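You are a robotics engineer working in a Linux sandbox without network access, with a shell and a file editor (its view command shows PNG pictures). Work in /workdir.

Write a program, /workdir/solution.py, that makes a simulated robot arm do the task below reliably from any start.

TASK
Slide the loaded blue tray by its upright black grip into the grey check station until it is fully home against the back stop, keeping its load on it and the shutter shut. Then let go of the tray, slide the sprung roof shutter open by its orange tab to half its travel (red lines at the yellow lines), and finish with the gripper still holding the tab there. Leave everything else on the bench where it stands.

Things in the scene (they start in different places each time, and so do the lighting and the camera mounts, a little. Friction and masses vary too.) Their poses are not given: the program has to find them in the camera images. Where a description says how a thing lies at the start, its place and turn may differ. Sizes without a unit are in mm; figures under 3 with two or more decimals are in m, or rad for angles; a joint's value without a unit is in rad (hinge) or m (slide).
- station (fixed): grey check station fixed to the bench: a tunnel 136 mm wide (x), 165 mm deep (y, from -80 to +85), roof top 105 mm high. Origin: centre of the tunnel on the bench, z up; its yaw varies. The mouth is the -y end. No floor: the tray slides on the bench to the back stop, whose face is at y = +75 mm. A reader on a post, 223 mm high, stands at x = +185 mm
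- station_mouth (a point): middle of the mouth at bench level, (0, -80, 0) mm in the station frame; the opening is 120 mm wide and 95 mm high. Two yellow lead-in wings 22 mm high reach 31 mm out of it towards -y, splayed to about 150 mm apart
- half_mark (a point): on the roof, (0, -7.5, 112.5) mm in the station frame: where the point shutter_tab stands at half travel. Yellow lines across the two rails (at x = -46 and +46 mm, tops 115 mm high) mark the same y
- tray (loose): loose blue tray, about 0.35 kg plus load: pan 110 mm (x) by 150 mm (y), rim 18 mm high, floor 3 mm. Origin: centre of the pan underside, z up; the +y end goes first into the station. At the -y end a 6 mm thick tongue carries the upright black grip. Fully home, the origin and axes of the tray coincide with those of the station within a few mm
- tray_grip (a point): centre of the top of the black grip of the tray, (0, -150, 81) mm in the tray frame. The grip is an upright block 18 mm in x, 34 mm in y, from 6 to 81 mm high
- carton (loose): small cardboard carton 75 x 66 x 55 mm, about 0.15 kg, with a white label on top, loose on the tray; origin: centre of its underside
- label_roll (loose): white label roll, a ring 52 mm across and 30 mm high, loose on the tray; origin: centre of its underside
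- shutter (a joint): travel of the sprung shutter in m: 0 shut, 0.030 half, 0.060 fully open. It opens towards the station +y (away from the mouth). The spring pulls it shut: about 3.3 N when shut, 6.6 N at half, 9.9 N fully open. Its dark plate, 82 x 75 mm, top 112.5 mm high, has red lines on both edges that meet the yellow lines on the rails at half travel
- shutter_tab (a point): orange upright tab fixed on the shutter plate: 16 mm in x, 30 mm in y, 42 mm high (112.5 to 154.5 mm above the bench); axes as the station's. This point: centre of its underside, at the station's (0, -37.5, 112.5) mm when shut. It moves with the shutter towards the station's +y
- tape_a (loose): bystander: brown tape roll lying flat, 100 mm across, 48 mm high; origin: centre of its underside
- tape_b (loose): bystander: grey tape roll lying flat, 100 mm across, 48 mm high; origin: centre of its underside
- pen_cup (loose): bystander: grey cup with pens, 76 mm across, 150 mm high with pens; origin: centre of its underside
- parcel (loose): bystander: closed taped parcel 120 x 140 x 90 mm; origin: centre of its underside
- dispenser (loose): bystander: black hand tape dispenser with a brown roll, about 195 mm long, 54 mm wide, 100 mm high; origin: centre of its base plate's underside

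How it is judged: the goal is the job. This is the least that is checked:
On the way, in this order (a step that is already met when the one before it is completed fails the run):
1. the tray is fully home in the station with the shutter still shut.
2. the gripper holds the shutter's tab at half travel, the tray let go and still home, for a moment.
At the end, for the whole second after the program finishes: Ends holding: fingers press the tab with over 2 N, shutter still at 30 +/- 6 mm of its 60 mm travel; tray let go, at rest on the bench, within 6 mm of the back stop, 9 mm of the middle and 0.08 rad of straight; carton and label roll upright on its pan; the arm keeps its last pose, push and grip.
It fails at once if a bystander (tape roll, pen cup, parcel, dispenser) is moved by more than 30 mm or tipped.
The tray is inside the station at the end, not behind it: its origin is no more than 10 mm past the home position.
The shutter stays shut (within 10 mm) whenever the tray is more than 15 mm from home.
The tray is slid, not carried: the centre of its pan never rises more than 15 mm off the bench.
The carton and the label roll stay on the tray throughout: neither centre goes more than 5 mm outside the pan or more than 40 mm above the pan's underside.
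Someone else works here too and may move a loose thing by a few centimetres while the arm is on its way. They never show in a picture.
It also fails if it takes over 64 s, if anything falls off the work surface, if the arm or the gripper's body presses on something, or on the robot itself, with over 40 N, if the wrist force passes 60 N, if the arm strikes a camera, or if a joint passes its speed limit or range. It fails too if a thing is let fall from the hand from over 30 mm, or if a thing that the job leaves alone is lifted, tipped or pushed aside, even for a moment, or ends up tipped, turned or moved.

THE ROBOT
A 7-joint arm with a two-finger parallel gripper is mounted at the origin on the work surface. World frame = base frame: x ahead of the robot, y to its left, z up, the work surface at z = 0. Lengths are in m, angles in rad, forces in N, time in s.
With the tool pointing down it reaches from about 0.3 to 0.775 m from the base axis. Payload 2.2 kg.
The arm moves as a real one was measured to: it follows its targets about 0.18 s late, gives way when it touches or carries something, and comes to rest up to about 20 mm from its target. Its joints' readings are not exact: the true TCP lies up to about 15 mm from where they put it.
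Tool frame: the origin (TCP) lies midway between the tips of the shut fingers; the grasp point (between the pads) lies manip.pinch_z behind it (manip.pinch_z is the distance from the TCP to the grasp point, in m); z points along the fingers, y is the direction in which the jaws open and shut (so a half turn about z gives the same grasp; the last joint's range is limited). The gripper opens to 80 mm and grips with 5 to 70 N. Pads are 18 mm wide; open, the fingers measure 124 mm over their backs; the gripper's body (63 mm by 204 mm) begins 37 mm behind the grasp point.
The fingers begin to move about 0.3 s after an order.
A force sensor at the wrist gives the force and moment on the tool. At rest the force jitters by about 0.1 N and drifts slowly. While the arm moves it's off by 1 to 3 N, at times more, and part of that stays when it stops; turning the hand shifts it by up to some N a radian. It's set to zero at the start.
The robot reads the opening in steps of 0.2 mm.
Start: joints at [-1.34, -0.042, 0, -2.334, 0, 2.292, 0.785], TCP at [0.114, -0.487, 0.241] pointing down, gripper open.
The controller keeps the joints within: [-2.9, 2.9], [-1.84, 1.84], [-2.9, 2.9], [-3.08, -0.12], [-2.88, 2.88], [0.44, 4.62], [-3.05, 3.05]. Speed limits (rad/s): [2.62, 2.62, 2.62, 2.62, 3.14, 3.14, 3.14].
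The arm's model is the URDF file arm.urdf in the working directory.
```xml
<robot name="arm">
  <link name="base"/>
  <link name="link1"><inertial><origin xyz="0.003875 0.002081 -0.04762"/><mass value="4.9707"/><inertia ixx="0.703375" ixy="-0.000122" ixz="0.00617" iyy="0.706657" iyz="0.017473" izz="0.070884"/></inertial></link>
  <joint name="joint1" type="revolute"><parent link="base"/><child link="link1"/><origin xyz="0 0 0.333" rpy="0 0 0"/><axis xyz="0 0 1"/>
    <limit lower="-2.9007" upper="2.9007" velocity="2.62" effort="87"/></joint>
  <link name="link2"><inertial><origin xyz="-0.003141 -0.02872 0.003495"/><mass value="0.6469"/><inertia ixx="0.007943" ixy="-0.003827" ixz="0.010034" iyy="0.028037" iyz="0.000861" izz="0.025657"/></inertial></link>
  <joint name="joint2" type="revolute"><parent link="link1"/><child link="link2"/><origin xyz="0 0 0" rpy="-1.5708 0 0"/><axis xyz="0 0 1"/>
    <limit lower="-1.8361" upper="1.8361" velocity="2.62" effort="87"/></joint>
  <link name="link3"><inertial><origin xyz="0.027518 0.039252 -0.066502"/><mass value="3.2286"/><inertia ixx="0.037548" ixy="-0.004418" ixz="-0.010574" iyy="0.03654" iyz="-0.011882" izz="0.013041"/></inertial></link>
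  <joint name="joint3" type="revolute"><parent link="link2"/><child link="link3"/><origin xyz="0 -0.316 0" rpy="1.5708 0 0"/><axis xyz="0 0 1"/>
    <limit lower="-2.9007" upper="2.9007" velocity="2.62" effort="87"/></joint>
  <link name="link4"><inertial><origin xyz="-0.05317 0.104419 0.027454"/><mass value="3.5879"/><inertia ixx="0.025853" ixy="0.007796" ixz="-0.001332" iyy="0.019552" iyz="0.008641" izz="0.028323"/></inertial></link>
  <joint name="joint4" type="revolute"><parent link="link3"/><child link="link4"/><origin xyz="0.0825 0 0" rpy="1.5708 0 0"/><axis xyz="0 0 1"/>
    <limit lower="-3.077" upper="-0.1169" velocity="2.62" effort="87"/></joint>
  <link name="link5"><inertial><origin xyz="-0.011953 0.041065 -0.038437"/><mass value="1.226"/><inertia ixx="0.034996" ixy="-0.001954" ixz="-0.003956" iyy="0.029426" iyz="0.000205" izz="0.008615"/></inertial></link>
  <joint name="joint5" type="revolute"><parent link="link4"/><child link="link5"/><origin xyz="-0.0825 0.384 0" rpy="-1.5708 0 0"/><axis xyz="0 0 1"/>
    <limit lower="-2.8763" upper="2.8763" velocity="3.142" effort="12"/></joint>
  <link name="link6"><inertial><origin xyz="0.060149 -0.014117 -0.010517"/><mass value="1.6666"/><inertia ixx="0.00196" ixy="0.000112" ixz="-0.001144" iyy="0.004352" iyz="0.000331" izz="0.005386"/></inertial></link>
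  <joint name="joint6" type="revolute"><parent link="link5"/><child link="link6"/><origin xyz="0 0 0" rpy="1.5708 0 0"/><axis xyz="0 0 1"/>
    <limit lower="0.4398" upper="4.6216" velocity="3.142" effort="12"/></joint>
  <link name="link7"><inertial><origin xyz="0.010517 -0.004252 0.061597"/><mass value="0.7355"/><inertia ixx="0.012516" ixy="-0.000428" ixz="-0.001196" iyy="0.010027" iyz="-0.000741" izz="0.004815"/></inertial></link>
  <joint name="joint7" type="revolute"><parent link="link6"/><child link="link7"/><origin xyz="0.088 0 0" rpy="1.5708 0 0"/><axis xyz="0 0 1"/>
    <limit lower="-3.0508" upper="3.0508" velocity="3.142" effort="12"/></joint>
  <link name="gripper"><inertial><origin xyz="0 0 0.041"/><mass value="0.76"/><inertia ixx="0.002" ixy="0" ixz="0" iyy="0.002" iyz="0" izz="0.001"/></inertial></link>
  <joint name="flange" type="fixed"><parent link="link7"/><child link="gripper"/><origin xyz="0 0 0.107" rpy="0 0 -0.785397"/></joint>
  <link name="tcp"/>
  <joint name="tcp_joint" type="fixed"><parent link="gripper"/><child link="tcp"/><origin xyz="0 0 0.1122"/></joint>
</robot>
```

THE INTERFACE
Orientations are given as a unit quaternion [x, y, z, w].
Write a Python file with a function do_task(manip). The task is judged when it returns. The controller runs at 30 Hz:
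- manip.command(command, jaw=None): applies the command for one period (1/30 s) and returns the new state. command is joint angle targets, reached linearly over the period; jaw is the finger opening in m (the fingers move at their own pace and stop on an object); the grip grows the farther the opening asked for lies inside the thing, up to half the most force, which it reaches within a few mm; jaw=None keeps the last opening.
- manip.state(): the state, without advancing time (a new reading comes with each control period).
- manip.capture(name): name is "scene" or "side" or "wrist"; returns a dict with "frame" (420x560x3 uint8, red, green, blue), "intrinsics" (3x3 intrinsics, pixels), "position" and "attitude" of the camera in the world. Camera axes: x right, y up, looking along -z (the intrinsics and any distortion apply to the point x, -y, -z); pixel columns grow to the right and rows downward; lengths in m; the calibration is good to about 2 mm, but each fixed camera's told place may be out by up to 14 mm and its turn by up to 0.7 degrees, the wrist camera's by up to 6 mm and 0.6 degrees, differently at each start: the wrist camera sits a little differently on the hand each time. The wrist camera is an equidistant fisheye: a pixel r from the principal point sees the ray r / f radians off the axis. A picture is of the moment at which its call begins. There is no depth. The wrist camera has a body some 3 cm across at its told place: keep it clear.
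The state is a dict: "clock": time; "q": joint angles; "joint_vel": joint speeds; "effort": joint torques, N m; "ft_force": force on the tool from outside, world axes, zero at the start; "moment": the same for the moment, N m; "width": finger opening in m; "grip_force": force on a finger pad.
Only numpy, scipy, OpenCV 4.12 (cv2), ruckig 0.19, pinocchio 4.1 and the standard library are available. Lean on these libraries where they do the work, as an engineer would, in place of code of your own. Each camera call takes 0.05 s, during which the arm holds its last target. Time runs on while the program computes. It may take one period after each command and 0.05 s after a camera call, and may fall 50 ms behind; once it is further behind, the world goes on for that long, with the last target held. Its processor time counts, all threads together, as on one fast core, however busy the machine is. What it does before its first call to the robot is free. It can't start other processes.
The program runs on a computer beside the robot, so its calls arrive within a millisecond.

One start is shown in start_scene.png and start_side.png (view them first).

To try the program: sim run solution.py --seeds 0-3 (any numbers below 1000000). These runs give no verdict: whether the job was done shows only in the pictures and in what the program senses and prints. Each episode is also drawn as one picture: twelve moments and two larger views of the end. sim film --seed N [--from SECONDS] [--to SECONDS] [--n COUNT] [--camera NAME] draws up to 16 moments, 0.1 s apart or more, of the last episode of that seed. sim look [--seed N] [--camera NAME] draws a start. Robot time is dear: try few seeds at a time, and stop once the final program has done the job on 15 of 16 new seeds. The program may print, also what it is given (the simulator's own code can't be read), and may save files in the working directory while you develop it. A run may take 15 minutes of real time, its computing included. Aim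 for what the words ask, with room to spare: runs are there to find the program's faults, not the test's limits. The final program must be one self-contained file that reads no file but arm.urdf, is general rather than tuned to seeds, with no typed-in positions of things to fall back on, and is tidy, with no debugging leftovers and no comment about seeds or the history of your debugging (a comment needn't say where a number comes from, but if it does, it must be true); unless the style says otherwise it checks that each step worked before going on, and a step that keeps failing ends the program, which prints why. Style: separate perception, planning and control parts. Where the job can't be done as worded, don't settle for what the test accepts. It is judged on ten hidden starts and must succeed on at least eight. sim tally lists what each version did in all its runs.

View /workdir/start_scene.png

View /workdir/start_side.png

```bash
cd /workdir; ls -la; sim --help; nproc; python3 -V; cat arm.urdf | head -5
```

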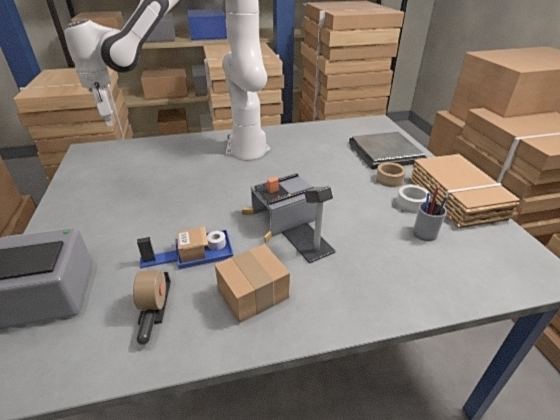

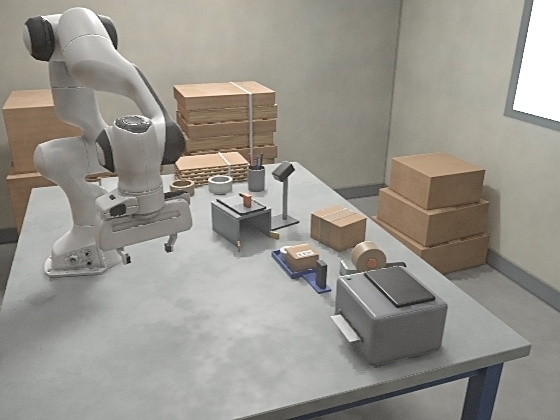

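```text
total 648
drwxr-xr-x  3 agent agent   4096 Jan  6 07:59 .
drwxr-xr-x 23 root  root    4096 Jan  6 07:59 ..
-rw-r--r--  1 agent agent   3568 Jan  1  1970 arm.urdf
drwxr-xr-x  2 agent agent   4096 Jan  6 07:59 pics
-rw-r--r--  1 agent agent 337397 Jan  1  1970 start_scene.png
-rw-r--r--  1 agent agent 306217 Jan  1  1970 start_side.png
usage: sim [-h] {run,look,film,tally} ...

positional arguments:
  {run,look,film,tally}

options:
  -h, --help            show this help message and exit
4
Python 3.13.15
<robot name="arm">
  <link name="base"/>
  <link name="link1"><inertial><origin xyz="0.003875 0.002081 -0.04762"/><mass value="4.9707"/><inertia ixx="0.703375" ixy="-0.000122" ixz="0.00617" iyy="0.706657" iyz="0.017473" izz="0.070884"/></inertial></link>
  <joint name="joint1" type="revolute"><parent link="base"/><child link="link1"/><origin xyz="0 0 0.333" rpy="0 0 0"/><axis xyz="0 0 1"/>
    <limit lower="-2.9007" upper="2.9007" velocity="2.62" effort="87"/></joint>
```

```bash
cd /workdir; for c in run look film tally; do sim $c --help; done; ls pics; sim look --seed 1; sim look --seed 2 --camera wrist; ls pics; python3 -c "import matplotlib, PIL"
```

```text
usage: sim run [-h] [--seeds SEEDS] [--film] program

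positional arguments:
  program

options:
  -h, --help     show this help message and exit
  --seeds SEEDS
  --film
usage: sim look [-h] [--seed SEED] [--camera CAMERA]

options:
  -h, --help       show this help message and exit
  --seed SEED
  --camera CAMERA
usage: sim film [-h] [--seed SEED] [--from START] [--to STOP] [--n N]
                [--camera CAMERA]

options:
  -h, --help       show this help message and exit
  --seed SEED
  --from START
  --to STOP
  --n N
  --camera CAMERA
usage: sim tally [-h] [program]

positional arguments:
  program

options:
  -h, --help  show this help message and exit
picture: /workdir/pics/look_1.png
picture: /workdir/pics/look_2.png
look_1.png
look_2.png
Traceback (most recent call last):
  File "<string>", line 1, in <module>
    import matplotlib, PIL
ModuleNotFoundError: No module named 'matplotlib'
```

```bash
cd /workdir; for s in 2 3 4 5 6 7 8 9; do sim look --seed $s; done; python3 -c "
import cv2,numpy as np
ims=[cv2.imread(f'pics/look_{s}.png') for s in range(1,10)]
print([i.shape for i in ims])
"
```

View /workdir/pics/look_1.png

```text
picture: /workdir/pics/look_3.png
picture: /workdir/pics/look_4.png
picture: /workdir/pics/look_5.png
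picture: /workdir/pics/look_6.png
picture: /workdir/pics/look_7.png
picture: /workdir/pics/look_8.png
picture: /workdir/pics/look_9.png
picture: /workdir/pics/look_10.png
[(420, 560, 3), (420, 560, 3), (420, 560, 3), (420, 560, 3), (420, 560, 3), (420, 560, 3), (420, 560, 3), (420, 560, 3), (420, 560, 3)]
```

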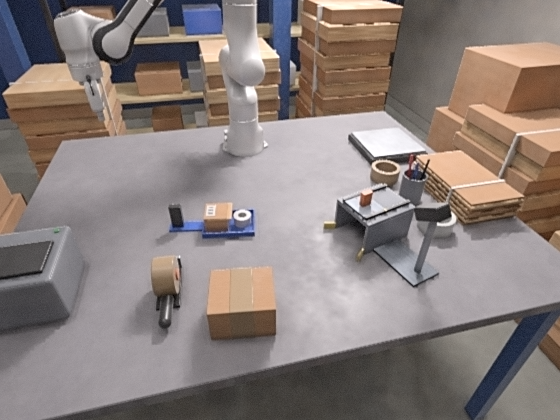

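```bash
cd /workdir; python3 -c "
import cv2,numpy as np
ims=[cv2.imread(f'pics/look_{s}.png') for s in range(2,11)]
cv2.imwrite('pics/m.png',np.vstack([np.hstack(ims[i:i+3]) for i in (0,3,6)]))
"
```

View /workdir/pics/m.png

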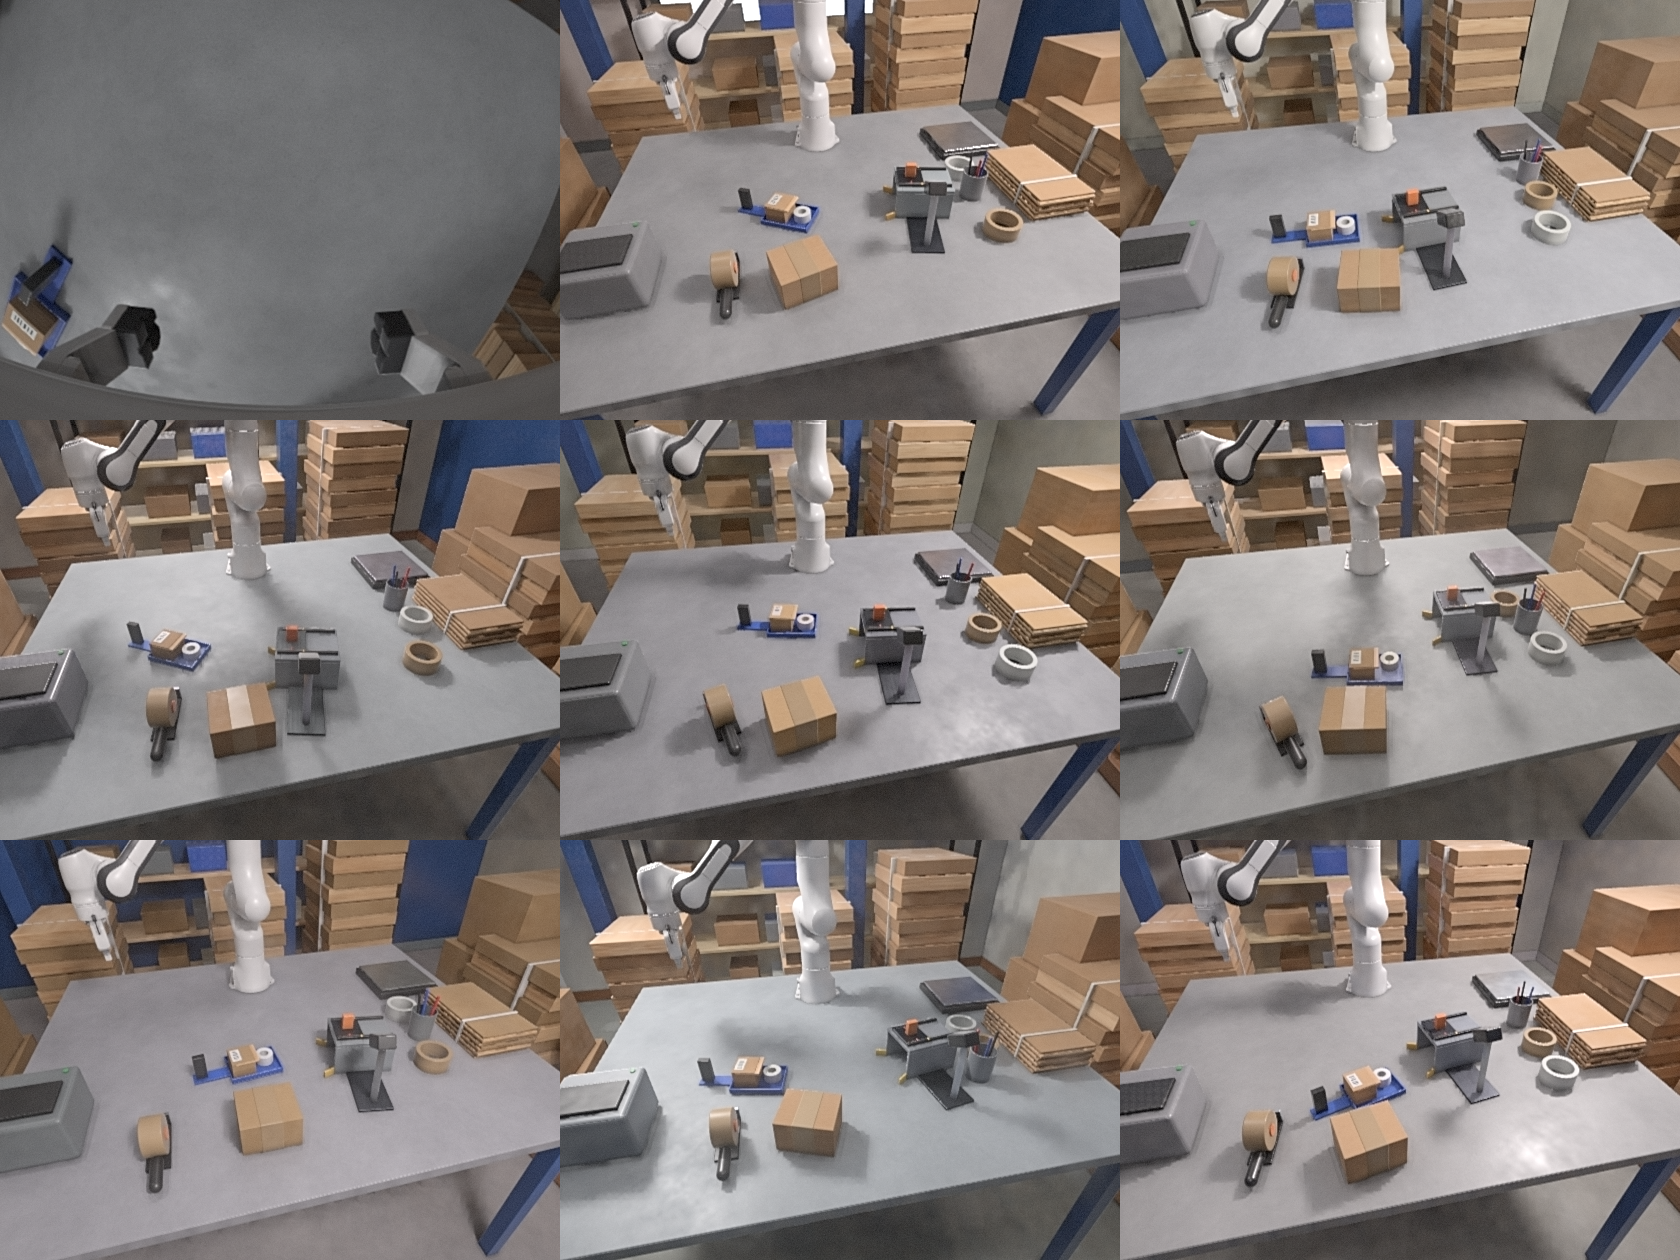

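```bash
mkdir -p /workdir/dev/data; cd /workdir; cat > dev/explore.py <<'E'
import numpy as np, pinocchio as pin, pickle, time
from scipy.spatial.transform import Rotation as Rot
m=pin.buildModelFromUrdf('arm.urdf'); d=m.createData(); F=m.getFrameId('tcp')
def fk(q):
    pin.framesForwardKinematics(m,d,np.array(q)); return d.oMf[F].copy()
def ik(p,yaw,q):
    R=Rot.from_euler('z',yaw).as_matrix()@np.diag([1,-1,-1.]); q=np.array(q)
    for i in range(50):
        T=fk(q); e=np.r_[p-T.translation,pin.log3(R@T.rotation.T)]
        J=pin.computeFrameJacobian(m,d,q,F,pin.LOCAL_WORLD_ALIGNED)
        J=J[:,[0,1,3,4,5,6]]
        q[[0,1,3,4,5,6]]+=np.clip(np.linalg.solve(J,e),-.3,.3)
    return q
def do_task(manip):
    out=[];log=[]
    s=manip.state(); print(s, manip.pinch_z, [a for a in dir(manip) if a[0]!='_'])
    q=np.array(s['q']); T=fk(q); print(T)
    def snap(tag,names=('wrist',)):
        for n in names:
            s=manip.state(); c=manip.capture(n); c.update(name=n,tag=tag,q=s['q'],width=s['width']); out.append(c)
            if n=='wrist':
                T=fk(s['q']); print(tag,T.translation.round(4),(T.rotation.T@(np.array(c['position'])-T.translation)).round(4),Rot.from_matrix(T.rotation.T@Rot.from_quat(c['attitude']).as_matrix()).as_rotvec().round(4))
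    snap('start',('scene','side','wrist'))
    for c in out: print({k:v for k,v in c.items() if k!='frame'})
    def go(p,yaw,t,jaw=None):
        nonlocal q
        q1=ik(np.array(p),yaw,q); n=int(t*30); print(q1.round(2))
        for i in range(n+25):
            u=min(1,(i+1)/n); u=u**3*(10-15*u+6*u*u)
            c=q+(q1-q)*u
            s=manip.command(c,jaw); log.append((c,s))
        q=q1
    for i,(p,yaw,t,j) in enumerate([((.45,-.25,.28),np.pi/2,3,None),((.48,-.1,.25),np.pi/2,1.5,0.04),((.48,0.02,.26),np.pi/2,1.5,0.018),((.48,.1,.26),np.pi/2,1.2,0.0),((.48,.1,.26),-np.pi/2,3,0.04),((.48,-.2,.2),-np.pi/2,2,0.04)]):
        go(p,yaw,t,j); snap(f'p{i}',('wrist','scene','side'))
    pickle.dump((out,log),open(f'dev/data/ex_{int(time.time()*1000)}.pkl','wb'))
E
python3 - <<'E'
import sys; sys.path.insert(0,'dev')
from explore import *
q=[-1.34, -0.042, 0, -2.334, 0, 2.292, 0.785]
print(fk(q))
for p,y in [((.45,-.25,.28),np.pi/2),((.45,.1,.28),np.pi/2),((.45,.1,.28),-np.pi/2),((.45,-.2,.28),-np.pi/2)]: print(ik(np.array(p),y,q))
E
```

```text
  R =
     0.22914    -0.973394  7.14531e-06
   -0.973394     -0.22914  1.67903e-06
 2.91395e-09 -7.33993e-06           -1
  p =  0.114385 -0.486762  0.241393

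[-5.07103111e-01 -5.38357244e-02  0.00000000e+00 -2.23856160e+00
 -8.97461617e-06  2.18472587e+00 -1.29249687e+00]
[ 2.18662630e-01 -2.11524635e-01  0.00000000e+00 -2.41373857e+00
 -8.89835050e-06  2.20221393e+00 -5.66729902e-01]
[ 2.18662630e-01 -2.11524635e-01  0.00000000e+00 -2.41373857e+00
 -8.89835050e-06  2.20221393e+00  2.57486275e+00]
[-4.18229628e-01 -1.18474462e-01  0.00000000e+00 -2.31305690e+00
 -8.98750453e-06  2.19458244e+00  1.93796982e+00]
```

```bash
cd /workdir; sim run dev/explore.py --seeds 0; ls dev/data pics
```

```text
seed 0: ran (19.55 s)
  peaks (forces smoothed over 0.04 s; joint_speed as a share of its limit): {'wrist_N': 0.79, 'joint_speed': 0.62}
  printed:
    {'clock': 0.0, 'q': array([-1.34010379e+00, -4.25821141e-02,  1.06758522e-04, -2.33907131e+00,
           -3.49287821e-08,  2.29247763e+00,  7.85406770e-01]), 'joint_vel': array([-0.00317556, -0.00130455, -0.00276523, -0.00016432,  0.00124547,
            0.00483514,  0.00051965]), 'effort': array([-3.80697124e-03, -2.69600531e+01, -4.26854603e-02,  2.12625402e+01,
            4.64635519e-01,  2.42367174e+00, -4.28516227e-02]), 'ft_force': array([0., 0., 0.]), 'moment': array([-0.00252094, -0.00163064, -0.00379189]), 'grip_force': 0.0, 'width': 0.0804} 0.0088 ['Unreachable', 'capture', 'command', 'pinch_z', 'state']
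      R =
        0.228745    -0.973486 -0.000914972
       -0.973478    -0.228746   0.00390582
     -0.00401156 -2.72977e-06    -0.999992
      p =  0.113944 -0.484884  0.239544
    
    start [ 0.1139 -0.4849  0.2395] [ 0.0711  0.0075 -0.0922] [2.0388 2.0375 0.3492]
    {'intrinsics': array([[359.4235958 ,   0.        , 279.62119856],
           [  0.        , 359.4235958 , 205.15245151],
           [  0.        ,   0.        ,   1.        ]]), 'position': array([ 1.32694727, -0.166257  ,  0.7272369 ]), 'attitude': array([0.3449546 , 0.27417223, 0.56693571, 0.69600274]), 'name': 'scene', 'tag': 'start', 'q': array([-1.34010379e+00, -4.25821141e-02,  1.06758522e-04, -2.33907131e+00,
           -3.49287821e-08,  2.29247763e+00,  7.85406770e-01]), 'width': 0.0804}
    {'intrinsics': array([[504.41941501,   0.        , 268.86137804],
           [  0.        , 504.41941501, 210.45725782],
           [  0.        ,   0.        ,   1.        ]]), 'position': array([ 0.06897411, -1.46250588,  0.73540622]), 'attitude': array([ 0.54602832, -0.08693374, -0.12878953,  0.82323074]), 'name': 'side', 'tag': 'start', 'q': array([-1.34010164e+00, -4.25806890e-02,  9.12820407e-05, -2.33907412e+00,
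            5.90855012e-06,  2.29248549e+00,  7.85398448e-01]), 'width': 0.0804}
    {'intrinsics': array([[325.1922621 ,   0.        , 281.55862248],
           [  0.        , 325.1922621 , 213.6283101 ],
           [  0.        ,   0.        ,   1.        ]]), 'position': array([ 0.12296008, -0.55622048,  0.33148104]), 'attitude': array([ 0.01918904, -0.16934292,  0.97878051, -0.11376934]), 'name': 'wrist', 'tag': 'start', 'q': array([-1.34010312e+00, -4.25827323e-02,  9.79558539e-05, -2.33907485e+00,
           -5.25814376e-06,  2.29248475e+00,  7.85408253e-01]), 'width': 0.0804}
    [-0.51 -0.05  0.   -2.24 -0.    2.18 -1.29]
    p0 [ 0.4492 -0.2495  0.2686] [ 0.0711  0.0075 -0.0922] [2.0388 2.0375 0.3492]
    [-0.21 -0.08  0.   -2.36  0.    2.27 -0.99]
    p1 [ 0.4817 -0.1015  0.2431] [ 0.0711  0.0075 -0.0922] [2.0388 2.0375 0.3492]
    [ 0.04 -0.13  0.   -2.38  0.    2.25 -0.74]
    p2 [0.4848 0.0186 0.2522] [ 0.0711  0.0075 -0.0922] [2.0388 2.0375 0.3492]
    [ 0.21 -0.1   0.   -2.35  0.    2.25 -0.58]
    p3 [0.4753 0.0976 0.2523] [ 0.0711  0.0075 -0.0922] [2.0388 2.0375 0.3492]
    [ 0.21 -0.1   0.   -2.35  0.    2.25  2.56]
    p4 [0.4754 0.0977 0.2524] [ 0.0711  0.0075 -0.0922] [2.0388 2.0375 0.3492]
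    [-0.39  0.08  0.   -2.3  -0.    2.38  1.96]
    p5 [ 0.4715 -0.1942  0.1969] [ 0.0711  0.0075 -0.0922] [2.0388 2.0375 0.3492]
seed 0 drawn, picture: /workdir/pics/film_1_0.png
1 run
dev/data:
ex_1799222482932.pkl

pics:
film_1_0.png
look_1.png
look_10.png
look_2.png
look_3.png
look_4.png
look_5.png
look_6.png
look_7.png
look_8.png
look_9.png
m.png
```

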